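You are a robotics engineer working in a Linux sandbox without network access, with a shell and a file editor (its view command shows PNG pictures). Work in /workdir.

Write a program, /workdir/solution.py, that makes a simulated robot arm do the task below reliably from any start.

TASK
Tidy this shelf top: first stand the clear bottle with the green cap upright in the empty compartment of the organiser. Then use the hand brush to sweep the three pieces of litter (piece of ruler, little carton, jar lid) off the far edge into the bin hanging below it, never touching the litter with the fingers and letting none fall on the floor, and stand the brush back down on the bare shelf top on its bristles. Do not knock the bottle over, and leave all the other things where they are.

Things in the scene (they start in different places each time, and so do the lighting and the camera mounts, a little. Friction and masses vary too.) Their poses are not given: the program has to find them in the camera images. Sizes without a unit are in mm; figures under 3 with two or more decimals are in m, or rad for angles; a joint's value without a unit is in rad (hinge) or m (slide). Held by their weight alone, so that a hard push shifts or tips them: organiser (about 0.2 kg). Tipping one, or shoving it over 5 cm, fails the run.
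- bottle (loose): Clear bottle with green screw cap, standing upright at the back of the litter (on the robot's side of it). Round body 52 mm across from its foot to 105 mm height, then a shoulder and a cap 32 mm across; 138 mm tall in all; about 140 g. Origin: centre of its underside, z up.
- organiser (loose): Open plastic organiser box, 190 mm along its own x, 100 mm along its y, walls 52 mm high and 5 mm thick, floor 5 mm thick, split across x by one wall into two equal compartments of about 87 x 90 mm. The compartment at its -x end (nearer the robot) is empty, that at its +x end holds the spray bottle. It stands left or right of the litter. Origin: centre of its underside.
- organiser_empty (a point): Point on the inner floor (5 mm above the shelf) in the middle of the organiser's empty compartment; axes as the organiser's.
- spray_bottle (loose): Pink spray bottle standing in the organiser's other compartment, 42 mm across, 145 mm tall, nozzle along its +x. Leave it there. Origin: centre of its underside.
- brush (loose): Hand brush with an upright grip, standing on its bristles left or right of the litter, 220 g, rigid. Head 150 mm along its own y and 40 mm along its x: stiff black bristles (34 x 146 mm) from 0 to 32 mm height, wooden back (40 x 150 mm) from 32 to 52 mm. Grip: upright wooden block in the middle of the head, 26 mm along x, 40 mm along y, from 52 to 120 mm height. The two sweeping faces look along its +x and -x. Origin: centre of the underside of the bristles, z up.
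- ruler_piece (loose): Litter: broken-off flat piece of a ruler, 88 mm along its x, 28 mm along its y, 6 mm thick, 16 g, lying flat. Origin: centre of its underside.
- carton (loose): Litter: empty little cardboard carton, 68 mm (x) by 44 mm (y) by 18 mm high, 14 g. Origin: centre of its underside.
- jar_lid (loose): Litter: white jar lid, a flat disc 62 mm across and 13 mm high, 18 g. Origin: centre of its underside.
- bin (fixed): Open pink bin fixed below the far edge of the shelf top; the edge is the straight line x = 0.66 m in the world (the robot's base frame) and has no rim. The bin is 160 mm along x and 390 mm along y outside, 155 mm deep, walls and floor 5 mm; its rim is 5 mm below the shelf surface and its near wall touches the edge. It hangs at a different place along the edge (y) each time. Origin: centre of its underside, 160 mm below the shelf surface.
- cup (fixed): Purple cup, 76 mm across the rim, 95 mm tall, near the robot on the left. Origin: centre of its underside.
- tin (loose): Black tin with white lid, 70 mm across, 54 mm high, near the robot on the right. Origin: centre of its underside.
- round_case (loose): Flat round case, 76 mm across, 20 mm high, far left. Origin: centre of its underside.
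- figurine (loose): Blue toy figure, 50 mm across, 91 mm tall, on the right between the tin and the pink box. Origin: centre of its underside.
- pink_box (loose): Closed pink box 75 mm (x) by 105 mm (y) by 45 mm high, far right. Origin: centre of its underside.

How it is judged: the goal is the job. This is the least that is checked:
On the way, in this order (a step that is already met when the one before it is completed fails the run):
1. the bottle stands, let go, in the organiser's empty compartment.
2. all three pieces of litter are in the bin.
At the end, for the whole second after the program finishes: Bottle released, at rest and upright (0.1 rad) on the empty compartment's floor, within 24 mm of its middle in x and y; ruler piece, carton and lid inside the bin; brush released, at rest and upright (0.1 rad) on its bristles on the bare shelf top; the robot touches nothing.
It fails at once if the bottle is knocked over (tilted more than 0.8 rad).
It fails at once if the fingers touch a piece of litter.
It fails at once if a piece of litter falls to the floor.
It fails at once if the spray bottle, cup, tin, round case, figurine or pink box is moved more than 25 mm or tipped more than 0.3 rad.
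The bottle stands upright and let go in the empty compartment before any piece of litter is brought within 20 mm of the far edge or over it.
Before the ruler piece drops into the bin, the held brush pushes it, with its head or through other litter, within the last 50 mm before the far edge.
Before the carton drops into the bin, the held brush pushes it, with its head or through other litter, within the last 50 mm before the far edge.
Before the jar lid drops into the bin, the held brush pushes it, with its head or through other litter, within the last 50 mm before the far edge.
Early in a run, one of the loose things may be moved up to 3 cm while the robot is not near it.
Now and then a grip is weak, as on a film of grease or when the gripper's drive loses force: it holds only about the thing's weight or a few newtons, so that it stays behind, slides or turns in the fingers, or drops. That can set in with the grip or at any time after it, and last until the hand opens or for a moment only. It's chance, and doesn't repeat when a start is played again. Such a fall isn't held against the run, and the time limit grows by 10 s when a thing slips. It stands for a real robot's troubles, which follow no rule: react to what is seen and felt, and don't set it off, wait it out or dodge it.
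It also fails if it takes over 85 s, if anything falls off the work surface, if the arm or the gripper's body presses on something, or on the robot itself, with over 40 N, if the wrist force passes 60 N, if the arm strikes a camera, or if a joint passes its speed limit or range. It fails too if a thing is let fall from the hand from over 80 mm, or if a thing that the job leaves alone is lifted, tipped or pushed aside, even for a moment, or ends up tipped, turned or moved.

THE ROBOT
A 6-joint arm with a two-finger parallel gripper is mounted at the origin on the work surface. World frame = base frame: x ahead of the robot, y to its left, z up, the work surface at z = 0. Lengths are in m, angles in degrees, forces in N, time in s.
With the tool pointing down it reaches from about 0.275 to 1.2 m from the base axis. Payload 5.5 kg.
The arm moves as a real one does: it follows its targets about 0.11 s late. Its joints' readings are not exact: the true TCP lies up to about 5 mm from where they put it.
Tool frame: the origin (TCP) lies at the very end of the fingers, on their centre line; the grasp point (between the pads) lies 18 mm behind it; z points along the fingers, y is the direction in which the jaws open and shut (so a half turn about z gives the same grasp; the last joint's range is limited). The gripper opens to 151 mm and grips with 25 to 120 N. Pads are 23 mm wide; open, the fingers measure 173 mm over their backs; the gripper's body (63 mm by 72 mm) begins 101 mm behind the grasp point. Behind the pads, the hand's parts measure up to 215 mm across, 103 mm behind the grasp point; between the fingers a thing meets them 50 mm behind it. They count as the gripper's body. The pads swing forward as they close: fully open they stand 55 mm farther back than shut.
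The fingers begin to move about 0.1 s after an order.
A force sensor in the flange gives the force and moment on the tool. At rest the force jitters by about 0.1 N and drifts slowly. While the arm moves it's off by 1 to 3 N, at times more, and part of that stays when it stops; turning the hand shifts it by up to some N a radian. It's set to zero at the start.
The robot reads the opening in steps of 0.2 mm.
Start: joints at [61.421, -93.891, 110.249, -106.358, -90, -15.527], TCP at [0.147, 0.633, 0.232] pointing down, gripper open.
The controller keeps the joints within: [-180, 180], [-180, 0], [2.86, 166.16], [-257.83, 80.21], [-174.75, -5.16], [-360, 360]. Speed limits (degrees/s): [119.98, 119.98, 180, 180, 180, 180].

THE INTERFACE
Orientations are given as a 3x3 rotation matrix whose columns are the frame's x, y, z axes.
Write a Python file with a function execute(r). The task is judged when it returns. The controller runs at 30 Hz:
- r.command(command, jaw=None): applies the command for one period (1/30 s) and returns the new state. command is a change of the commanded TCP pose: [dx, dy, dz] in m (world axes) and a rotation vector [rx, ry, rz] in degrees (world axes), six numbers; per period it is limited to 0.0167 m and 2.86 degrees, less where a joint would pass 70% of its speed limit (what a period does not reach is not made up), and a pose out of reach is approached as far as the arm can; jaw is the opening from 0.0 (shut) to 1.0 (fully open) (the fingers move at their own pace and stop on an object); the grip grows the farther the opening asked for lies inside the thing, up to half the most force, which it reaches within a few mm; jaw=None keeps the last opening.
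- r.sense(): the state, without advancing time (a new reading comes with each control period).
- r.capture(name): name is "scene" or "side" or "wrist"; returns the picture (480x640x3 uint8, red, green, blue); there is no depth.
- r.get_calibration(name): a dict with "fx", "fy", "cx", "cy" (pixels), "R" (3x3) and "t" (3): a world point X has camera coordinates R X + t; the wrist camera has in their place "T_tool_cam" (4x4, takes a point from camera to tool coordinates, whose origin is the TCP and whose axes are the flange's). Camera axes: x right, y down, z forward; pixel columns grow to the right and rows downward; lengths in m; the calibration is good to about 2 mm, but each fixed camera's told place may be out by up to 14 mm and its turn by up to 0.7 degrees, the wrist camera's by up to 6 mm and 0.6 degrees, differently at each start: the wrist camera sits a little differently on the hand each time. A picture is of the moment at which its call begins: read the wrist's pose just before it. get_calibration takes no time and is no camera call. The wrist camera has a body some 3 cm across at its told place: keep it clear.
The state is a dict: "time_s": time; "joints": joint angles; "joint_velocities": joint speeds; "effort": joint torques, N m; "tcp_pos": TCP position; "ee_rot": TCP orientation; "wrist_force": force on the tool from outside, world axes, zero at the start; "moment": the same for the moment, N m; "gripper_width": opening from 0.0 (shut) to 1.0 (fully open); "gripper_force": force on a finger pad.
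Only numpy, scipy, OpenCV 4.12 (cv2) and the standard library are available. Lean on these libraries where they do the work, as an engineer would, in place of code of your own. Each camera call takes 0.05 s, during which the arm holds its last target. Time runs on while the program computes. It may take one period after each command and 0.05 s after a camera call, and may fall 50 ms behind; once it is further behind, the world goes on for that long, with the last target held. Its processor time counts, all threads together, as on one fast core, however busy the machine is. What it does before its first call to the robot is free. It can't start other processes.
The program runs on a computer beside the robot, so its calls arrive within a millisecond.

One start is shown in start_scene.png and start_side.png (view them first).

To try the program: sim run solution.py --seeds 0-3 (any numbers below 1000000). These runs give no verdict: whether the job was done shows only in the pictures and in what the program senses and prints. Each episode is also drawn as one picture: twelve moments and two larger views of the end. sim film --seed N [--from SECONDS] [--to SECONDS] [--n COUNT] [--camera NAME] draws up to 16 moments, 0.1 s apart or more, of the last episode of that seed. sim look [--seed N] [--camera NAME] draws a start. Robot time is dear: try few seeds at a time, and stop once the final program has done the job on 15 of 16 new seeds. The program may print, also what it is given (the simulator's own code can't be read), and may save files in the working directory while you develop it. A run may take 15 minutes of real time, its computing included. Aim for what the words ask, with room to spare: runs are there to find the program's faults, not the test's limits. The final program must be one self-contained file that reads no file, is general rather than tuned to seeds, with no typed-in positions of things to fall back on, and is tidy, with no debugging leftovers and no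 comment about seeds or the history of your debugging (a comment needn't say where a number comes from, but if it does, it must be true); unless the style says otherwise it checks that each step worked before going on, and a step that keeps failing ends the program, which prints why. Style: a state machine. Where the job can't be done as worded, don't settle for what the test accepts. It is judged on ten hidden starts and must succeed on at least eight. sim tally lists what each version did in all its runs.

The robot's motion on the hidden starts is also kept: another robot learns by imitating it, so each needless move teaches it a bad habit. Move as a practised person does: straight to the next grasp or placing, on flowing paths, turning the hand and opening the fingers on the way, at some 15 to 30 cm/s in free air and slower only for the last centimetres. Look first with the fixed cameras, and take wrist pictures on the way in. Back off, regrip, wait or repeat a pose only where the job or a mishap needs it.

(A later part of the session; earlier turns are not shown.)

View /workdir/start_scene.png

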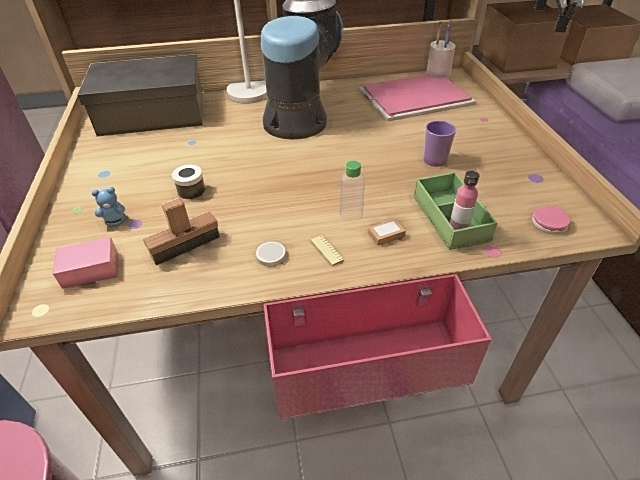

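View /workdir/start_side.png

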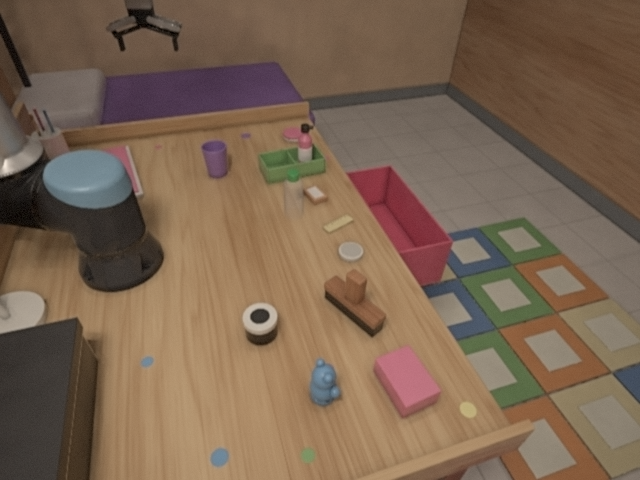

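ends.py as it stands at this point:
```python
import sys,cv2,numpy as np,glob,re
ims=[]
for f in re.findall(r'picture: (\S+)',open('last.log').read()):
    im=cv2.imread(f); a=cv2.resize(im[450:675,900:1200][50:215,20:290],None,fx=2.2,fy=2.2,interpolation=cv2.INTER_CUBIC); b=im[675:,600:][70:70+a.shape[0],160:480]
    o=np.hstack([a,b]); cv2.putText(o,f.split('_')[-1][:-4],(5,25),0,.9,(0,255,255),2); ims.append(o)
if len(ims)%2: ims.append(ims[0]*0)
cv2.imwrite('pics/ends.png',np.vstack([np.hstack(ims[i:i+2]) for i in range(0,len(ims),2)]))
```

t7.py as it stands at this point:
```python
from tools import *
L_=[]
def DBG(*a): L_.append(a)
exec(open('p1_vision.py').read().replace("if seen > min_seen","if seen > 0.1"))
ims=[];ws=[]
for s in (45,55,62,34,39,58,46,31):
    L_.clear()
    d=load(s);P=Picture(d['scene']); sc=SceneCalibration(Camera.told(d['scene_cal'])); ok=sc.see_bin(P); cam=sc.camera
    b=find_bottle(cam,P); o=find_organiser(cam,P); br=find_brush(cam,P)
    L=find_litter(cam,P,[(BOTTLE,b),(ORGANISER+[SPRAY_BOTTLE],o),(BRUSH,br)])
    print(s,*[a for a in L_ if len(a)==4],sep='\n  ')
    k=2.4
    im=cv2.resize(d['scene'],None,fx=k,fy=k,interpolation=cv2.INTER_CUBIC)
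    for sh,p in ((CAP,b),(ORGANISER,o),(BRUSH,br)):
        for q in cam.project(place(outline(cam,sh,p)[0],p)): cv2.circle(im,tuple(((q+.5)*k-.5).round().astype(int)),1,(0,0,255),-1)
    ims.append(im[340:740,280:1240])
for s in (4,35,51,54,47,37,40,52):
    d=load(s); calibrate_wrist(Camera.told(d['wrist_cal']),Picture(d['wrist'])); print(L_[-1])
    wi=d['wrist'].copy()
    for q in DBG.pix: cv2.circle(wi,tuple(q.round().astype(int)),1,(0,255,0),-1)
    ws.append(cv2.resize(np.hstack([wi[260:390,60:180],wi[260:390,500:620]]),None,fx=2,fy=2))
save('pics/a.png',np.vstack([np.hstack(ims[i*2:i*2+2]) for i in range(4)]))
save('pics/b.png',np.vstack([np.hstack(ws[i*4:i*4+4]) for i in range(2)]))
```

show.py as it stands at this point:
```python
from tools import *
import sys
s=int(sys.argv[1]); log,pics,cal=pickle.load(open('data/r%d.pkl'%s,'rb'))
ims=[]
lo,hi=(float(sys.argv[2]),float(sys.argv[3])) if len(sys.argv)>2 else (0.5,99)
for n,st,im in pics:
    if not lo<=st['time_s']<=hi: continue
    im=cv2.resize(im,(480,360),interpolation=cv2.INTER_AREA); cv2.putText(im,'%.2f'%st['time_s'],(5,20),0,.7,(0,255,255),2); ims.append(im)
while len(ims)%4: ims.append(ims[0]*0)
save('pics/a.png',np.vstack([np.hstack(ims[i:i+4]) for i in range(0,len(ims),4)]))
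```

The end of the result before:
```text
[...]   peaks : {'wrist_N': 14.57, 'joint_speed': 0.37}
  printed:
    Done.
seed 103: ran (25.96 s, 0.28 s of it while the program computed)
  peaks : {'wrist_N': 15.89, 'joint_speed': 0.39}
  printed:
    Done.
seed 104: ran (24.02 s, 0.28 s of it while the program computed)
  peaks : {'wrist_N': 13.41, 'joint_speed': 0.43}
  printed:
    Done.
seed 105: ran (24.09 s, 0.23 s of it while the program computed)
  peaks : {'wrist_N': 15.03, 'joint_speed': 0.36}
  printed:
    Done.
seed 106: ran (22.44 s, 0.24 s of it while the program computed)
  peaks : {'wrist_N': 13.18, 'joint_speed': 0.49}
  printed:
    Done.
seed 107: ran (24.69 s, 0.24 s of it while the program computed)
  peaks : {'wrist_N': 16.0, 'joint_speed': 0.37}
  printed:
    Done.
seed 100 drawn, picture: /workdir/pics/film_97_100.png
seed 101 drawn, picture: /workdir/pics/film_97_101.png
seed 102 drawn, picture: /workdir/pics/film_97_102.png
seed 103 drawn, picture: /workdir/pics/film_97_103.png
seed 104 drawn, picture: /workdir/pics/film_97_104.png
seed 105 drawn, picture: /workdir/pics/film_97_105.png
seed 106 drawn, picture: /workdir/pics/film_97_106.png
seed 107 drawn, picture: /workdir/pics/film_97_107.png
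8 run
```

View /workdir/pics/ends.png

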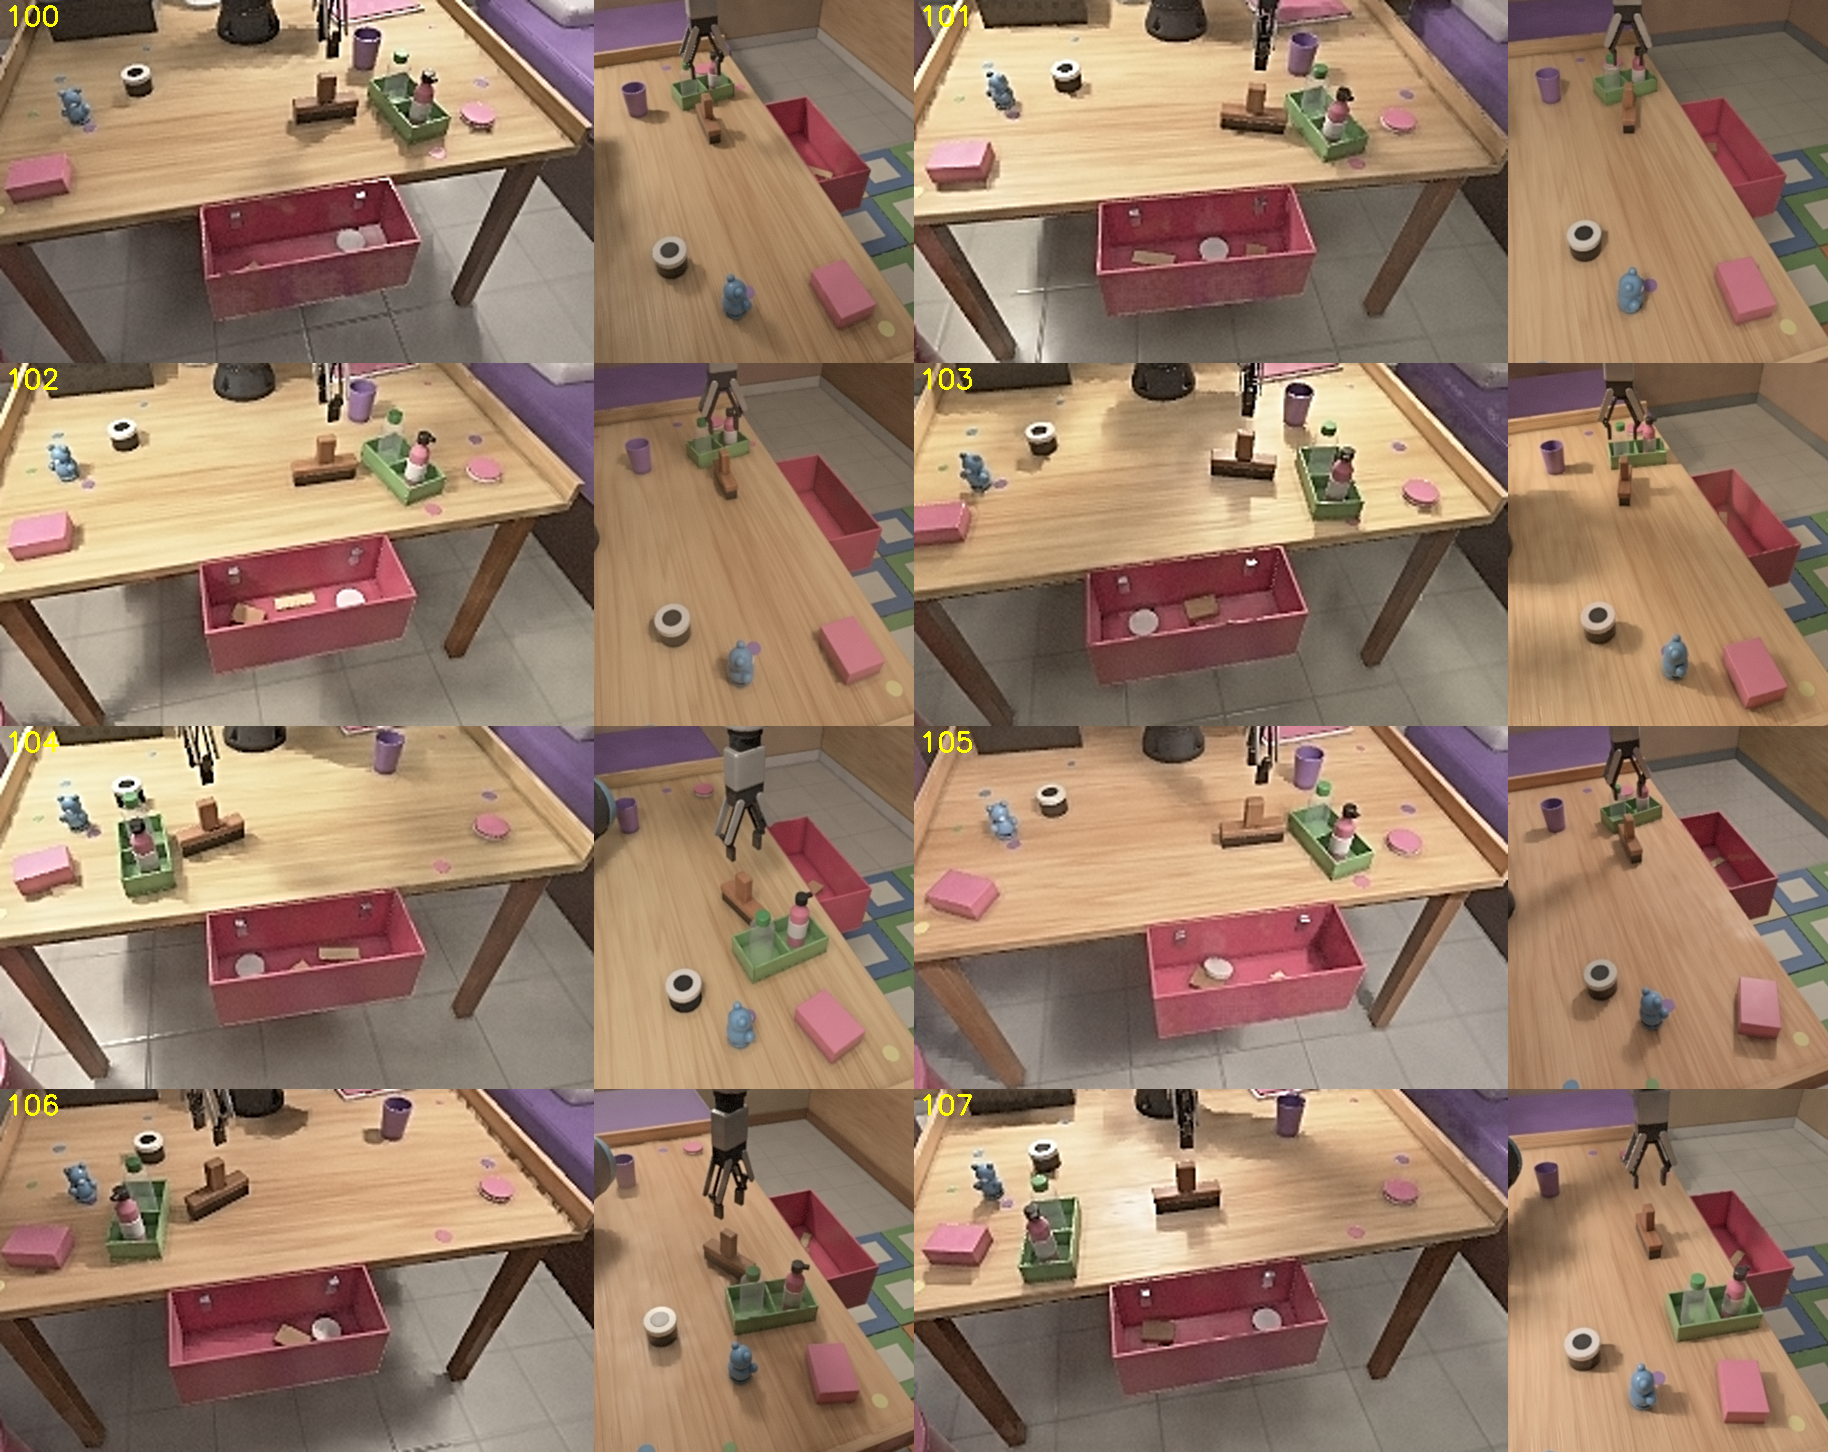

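```bash
cd /workdir; for s in 100 103 106; do sim film --seed $s --from 12.5 --to 22 --n 16 --camera wrist; done | tee f.log; python3 - <<'E'
import cv2,re,numpy as np
ims=[cv2.imread(f) for f in re.findall(r'picture: (\S+)',open('f.log').read())]
cv2.imwrite('pics/b.png',np.vstack([np.hstack([i[:450],i[450:900]]) for i in ims]))
E
sim run solution.py --seeds 108-115 | tee last.log | sed 's/(forces.*limit)//' | grep -v drawn; python3 ends.py
```

View /workdir/pics/b.png

View /workdir/pics/ends.png

```text
picture: /workdir/pics/part_2_100.png
picture: /workdir/pics/part_3_103.png
picture: /workdir/pics/part_4_106.png
seed 108: ran (25.02 s, 0.27 s of it while the program computed)
  peaks : {'wrist_N': 14.2, 'joint_speed': 0.38}
  printed:
    Done.
seed 109: ran (22.44 s, 0.29 s of it while the program computed)
  peaks : {'wrist_N': 16.57, 'joint_speed': 0.36}
  printed:
    Done.
seed 110: ran (24.13 s, 0.28 s of it while the program computed)
  peaks : {'wrist_N': 14.26, 'joint_speed': 0.33}
  printed:
    Done.
seed 111: ran (24.34 s, 0.28 s of it while the program computed)
  peaks : {'wrist_N': 14.48, 'joint_speed': 0.35}
  printed:
    Done.
seed 112: ran (24.94 s, 0.23 s of it while the program computed)
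  peaks : {'wrist_N': 13.29, 'joint_speed': 0.44}
  printed:
    Done.
seed 113: ran (24.42 s, 0.25 s of it while the program computed)
  peaks : {'wrist_N': 15.29, 'joint_speed': 0.32}
  printed:
    Done.
seed 114: ran (23.93 s, 0.22 s of it while the program computed)
  peaks : {'wrist_N': 14.15, 'joint_speed': 0.37}
  printed:
    Done.
seed 115: ran (26.22 s, 0.31 s of it while the program computed)
  peaks : {'wrist_N': 14.07, 'joint_speed': 0.33}
  printed:
    4.1 s, place_bottle: the grip on the bottle gave way; trying again
    Done.
8 run
```

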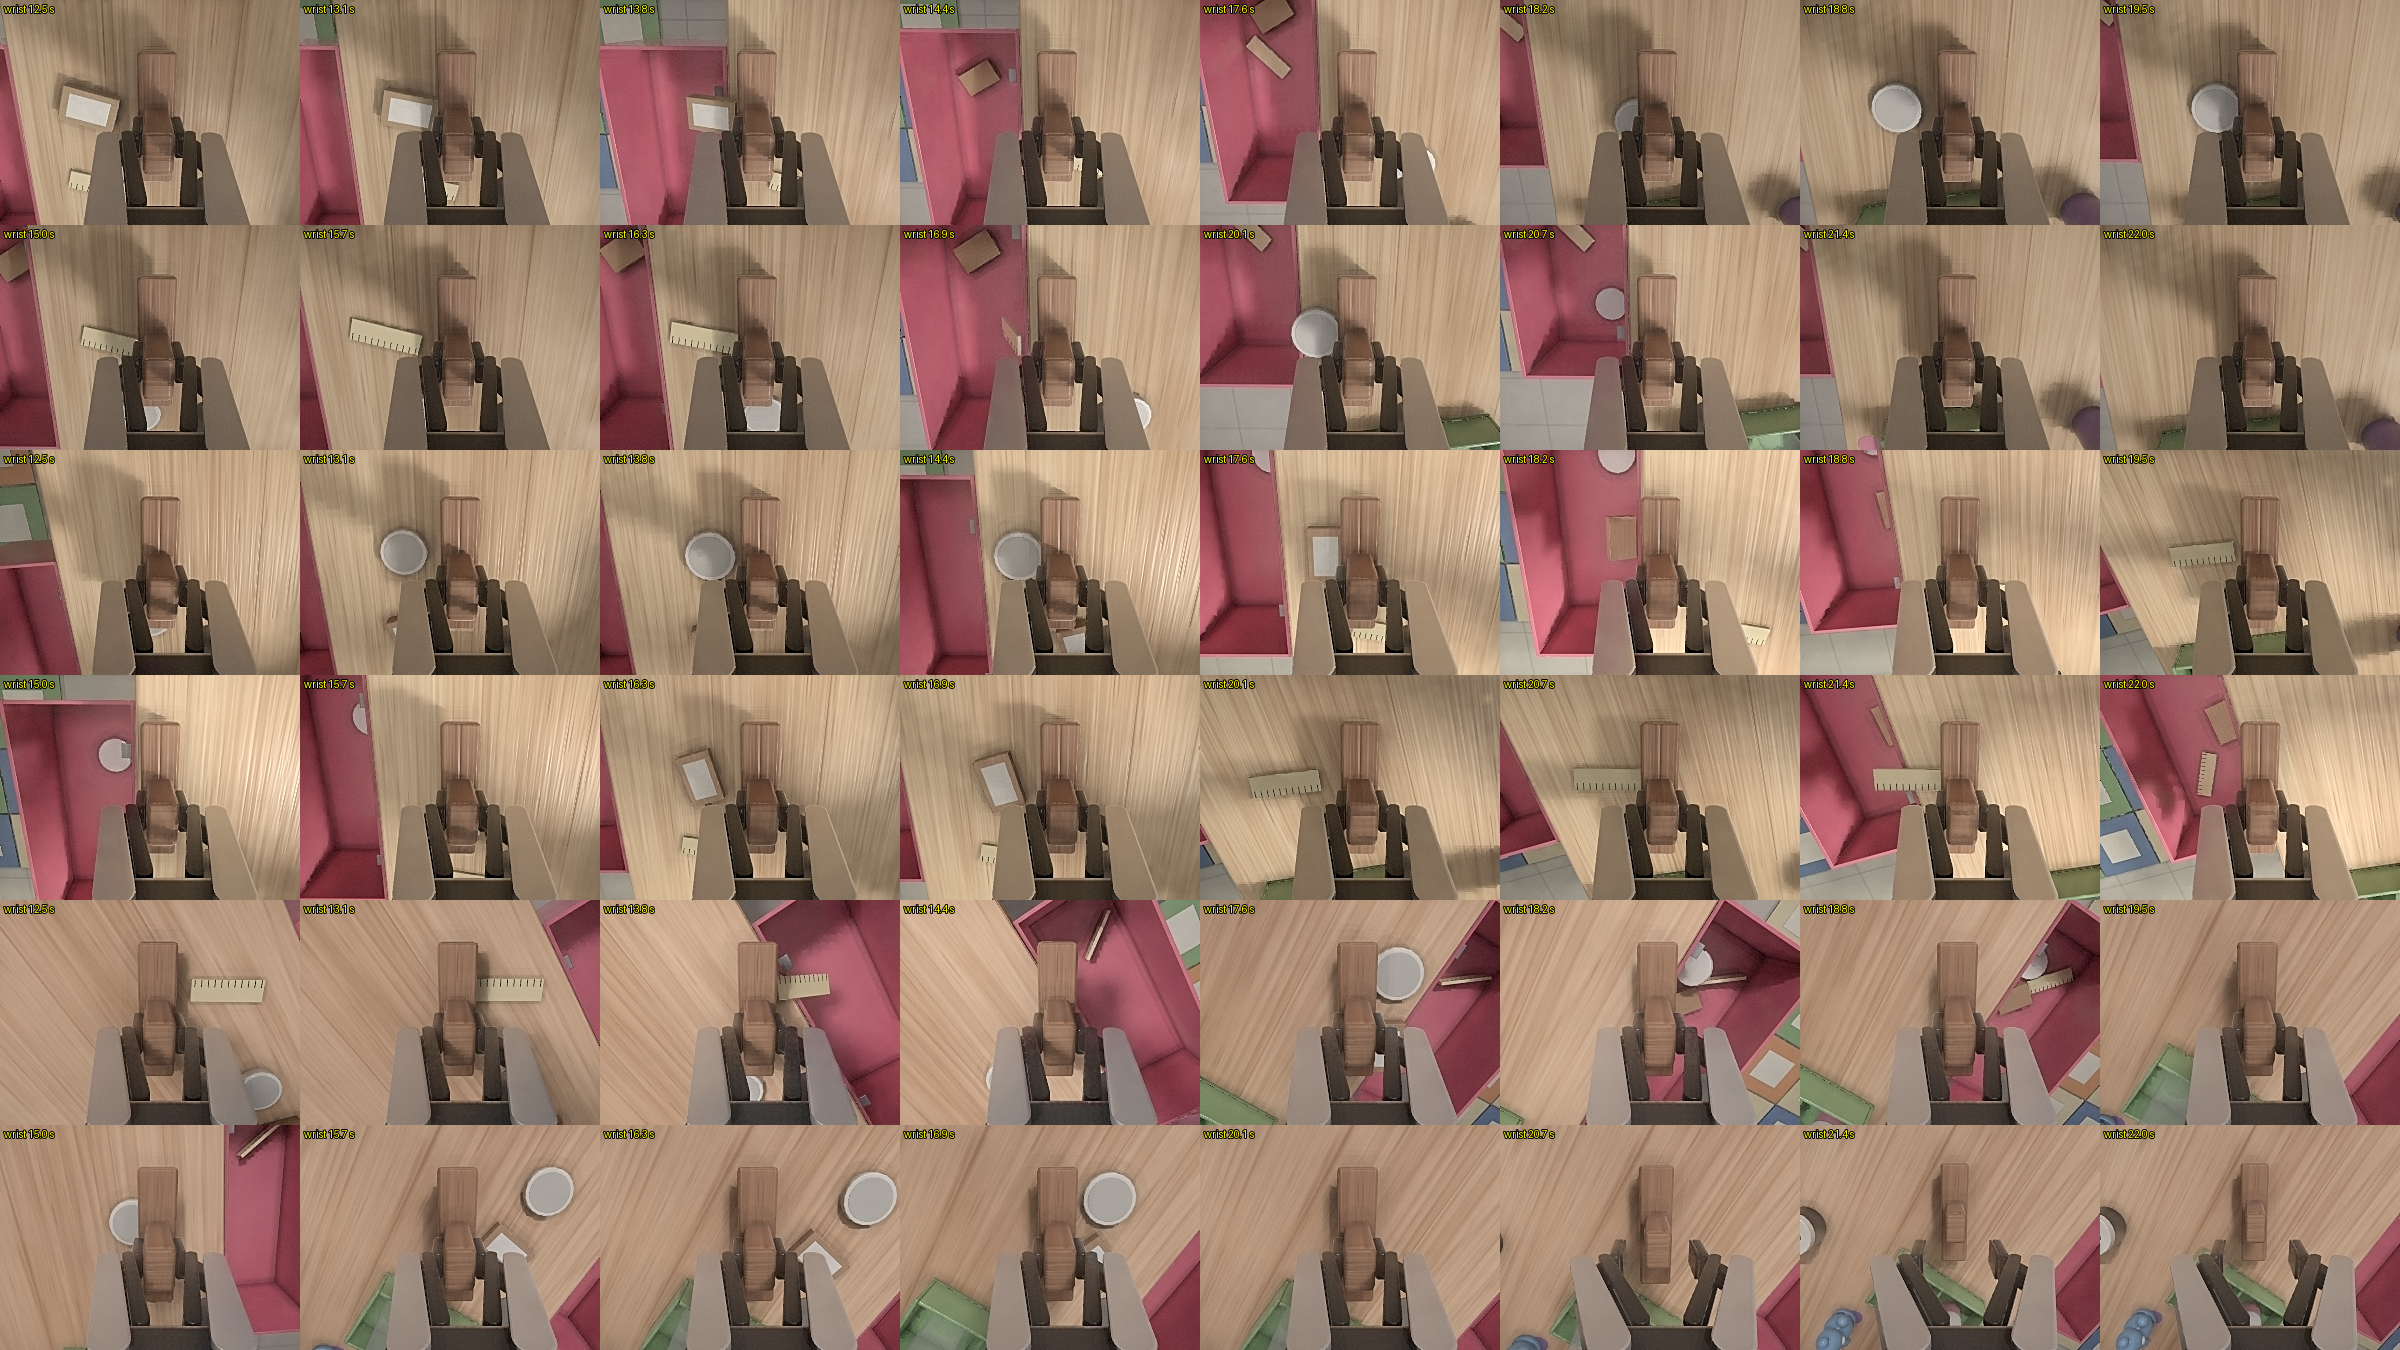

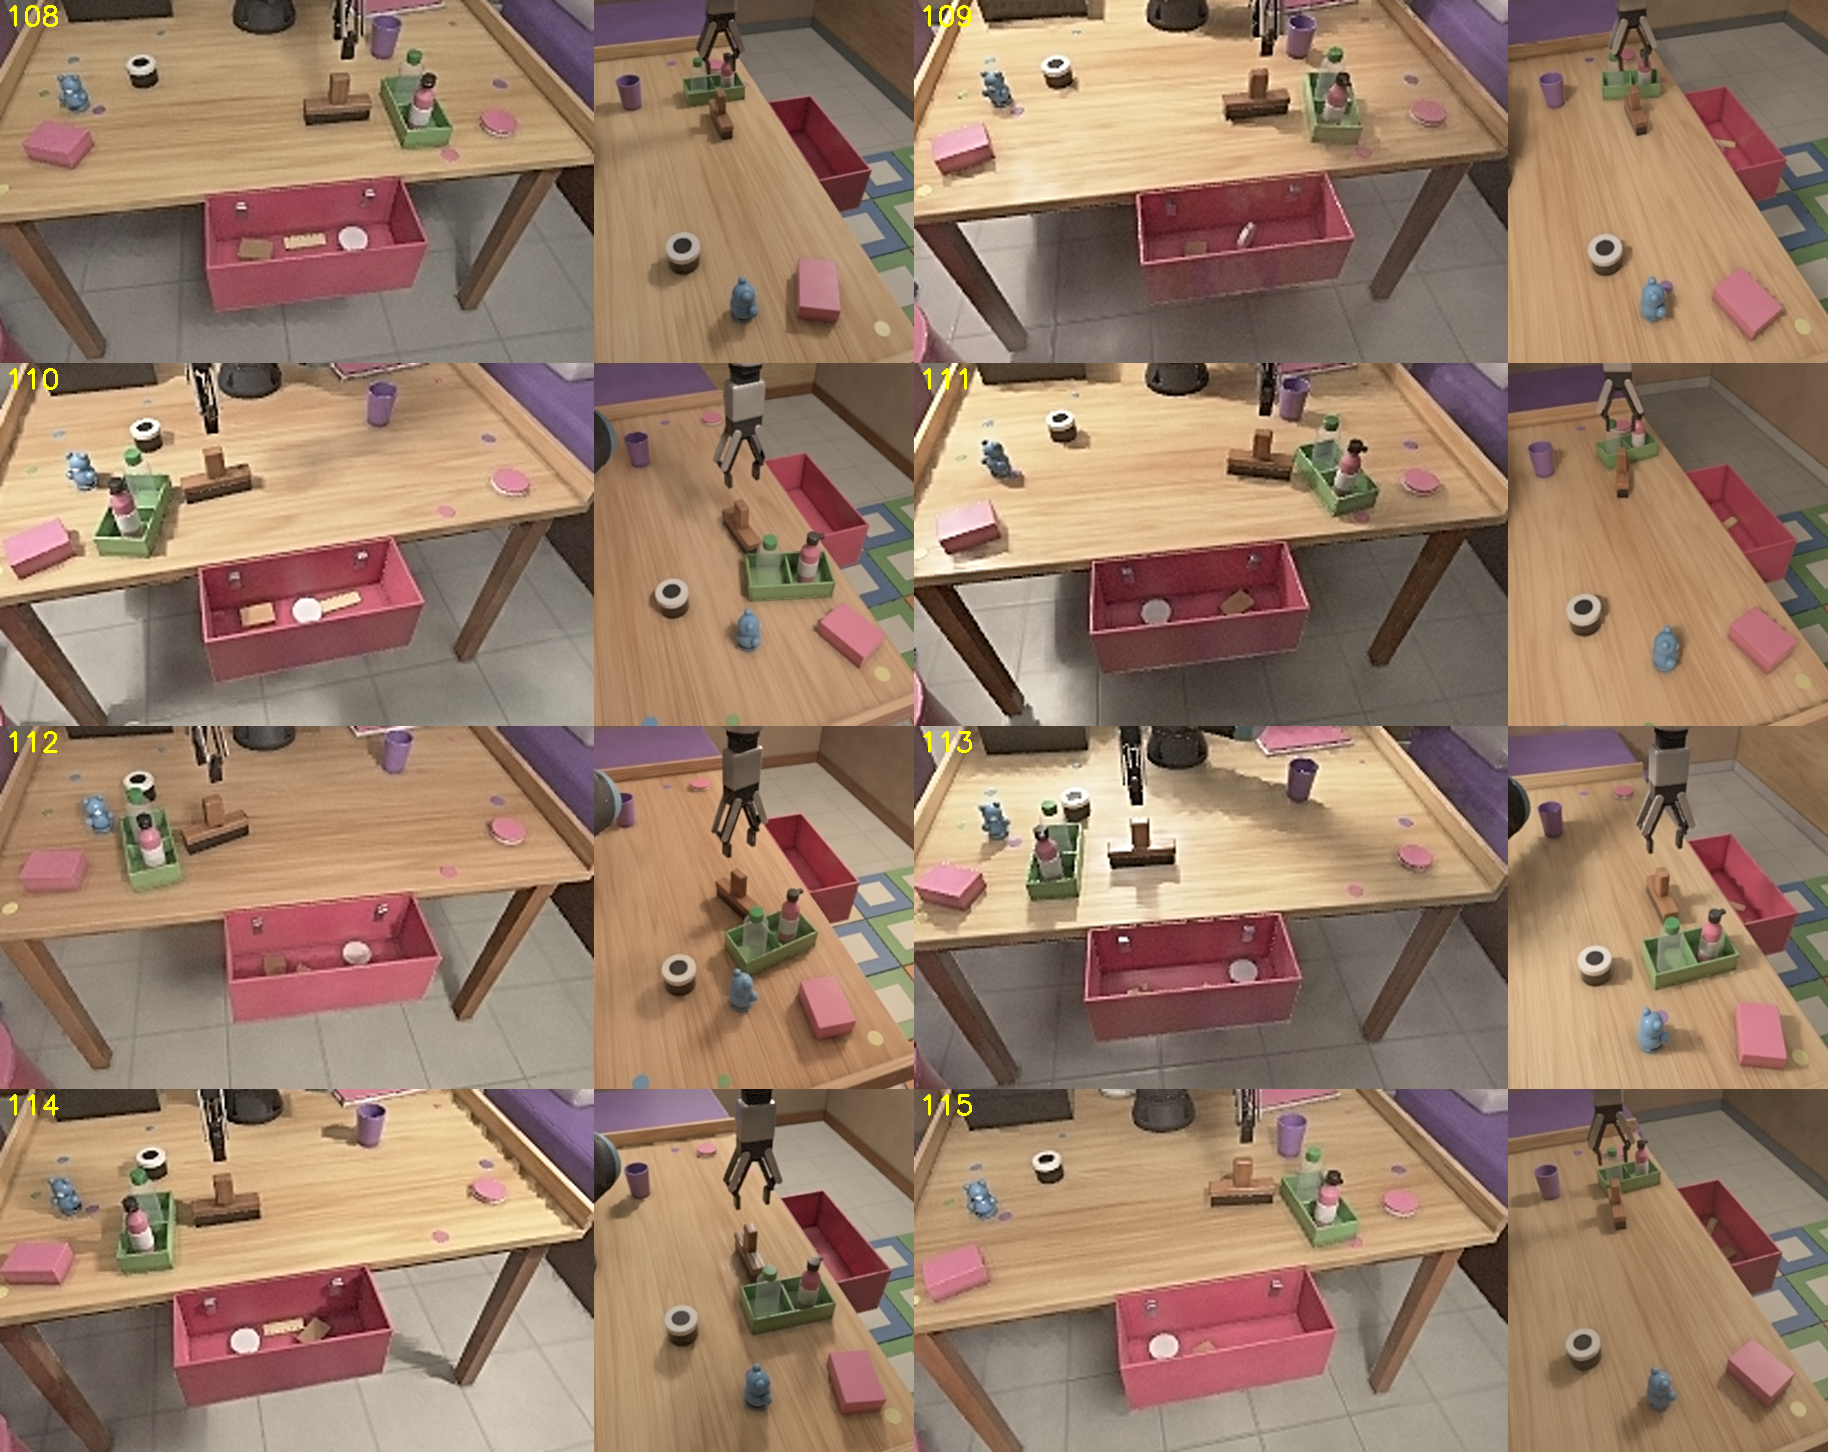

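```bash
cd /workdir; python3 - <<'E'
import cv2,glob,numpy as np
ims=[]
for s in range(100,116):
    im=cv2.imread(sorted(glob.glob('pics/film_*_%d.png'%s))[-1])
    a,b=[cv2.cvtColor(x[50:160,0:300],cv2.COLOR_BGR2GRAY) for x in (im[:225,:300],im[450:675,900:])]
    o=cv2.resize(np.dstack([b,b,a]),None,fx=2.1,fy=2.1,interpolation=cv2.INTER_CUBIC); cv2.putText(o,str(s),(5,20),0,.7,(0,255,255),2); ims.append(o)
ims+=[ims[0]*0]*2
cv2.imwrite('pics/a.png',np.vstack([np.hstack(ims[i:i+3]) for i in range(0,18,3)]))
E
sim tally | tail -25; grep -nE "open\(|pickle|seed|DBG" solution.py; wc -l solution.py
```

View /workdir/pics/a.png

```text
version 1, grab.py: 2 runs, on seeds 0-1; peak wrist force 0 N, highest fall 0 mm, largest shift of a thing to be left alone 0 mm
version 2, grab.py: 64 runs, on seeds 0-63; peak wrist force 0 N, highest fall 0 mm, largest shift of a thing to be left alone 0 mm
version 3, dev.py: 1 runs, on seeds 0; peak wrist force 14 N, highest fall 123 mm, largest shift of a thing to be left alone 0 mm
version 4, dev.py: 2 runs, on seeds 0-1; peak wrist force 22 N, highest fall 0 mm, largest shift of a thing to be left alone 0 mm
version 5, dev.py: 4 runs, on seeds 0-3; peak wrist force 34 N, highest fall 115 mm, largest shift of a thing to be left alone 0 mm
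version 6, dev.py: 8 runs, on seeds 4-11; peak wrist force 17 N, highest fall 120 mm, largest shift of a thing to be left alone 0 mm
version 7, dev.py: 4 runs, on seeds 12-15; peak wrist force 0 N, highest fall 0 mm, largest shift of a thing to be left alone 0 mm
version 8, dev.py: 4 runs, on seeds 12-15; peak wrist force 16 N, highest fall 120 mm, largest shift of a thing to be left alone 0 mm
version 9, solution.py as it stands: 16 runs, on seeds 100-115; peak wrist force 18 N, highest fall 124 mm, largest shift of a thing to be left alone 0 mm
1174 solution.py
```

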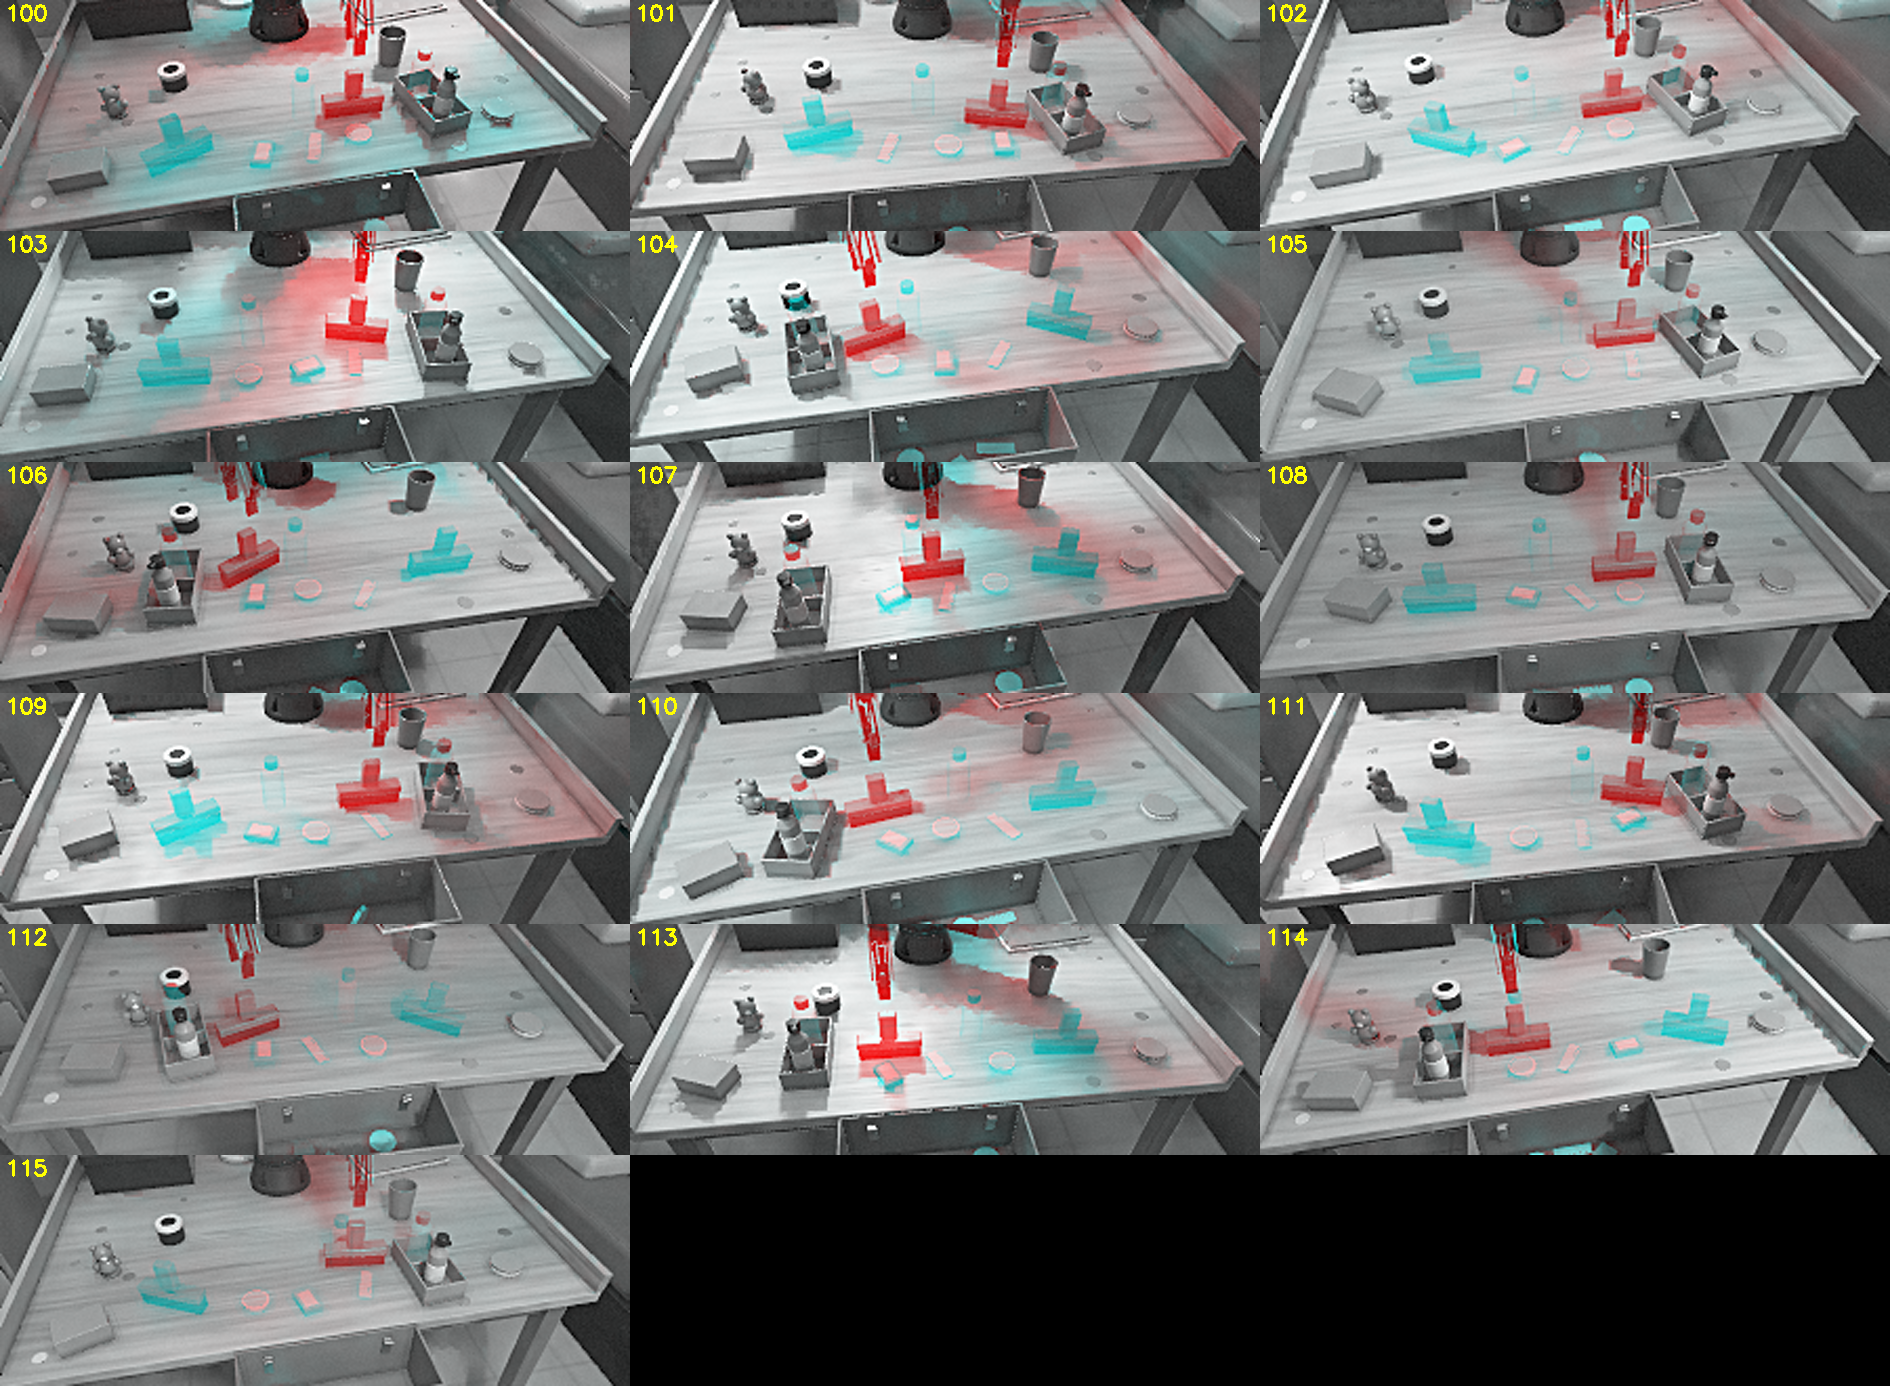

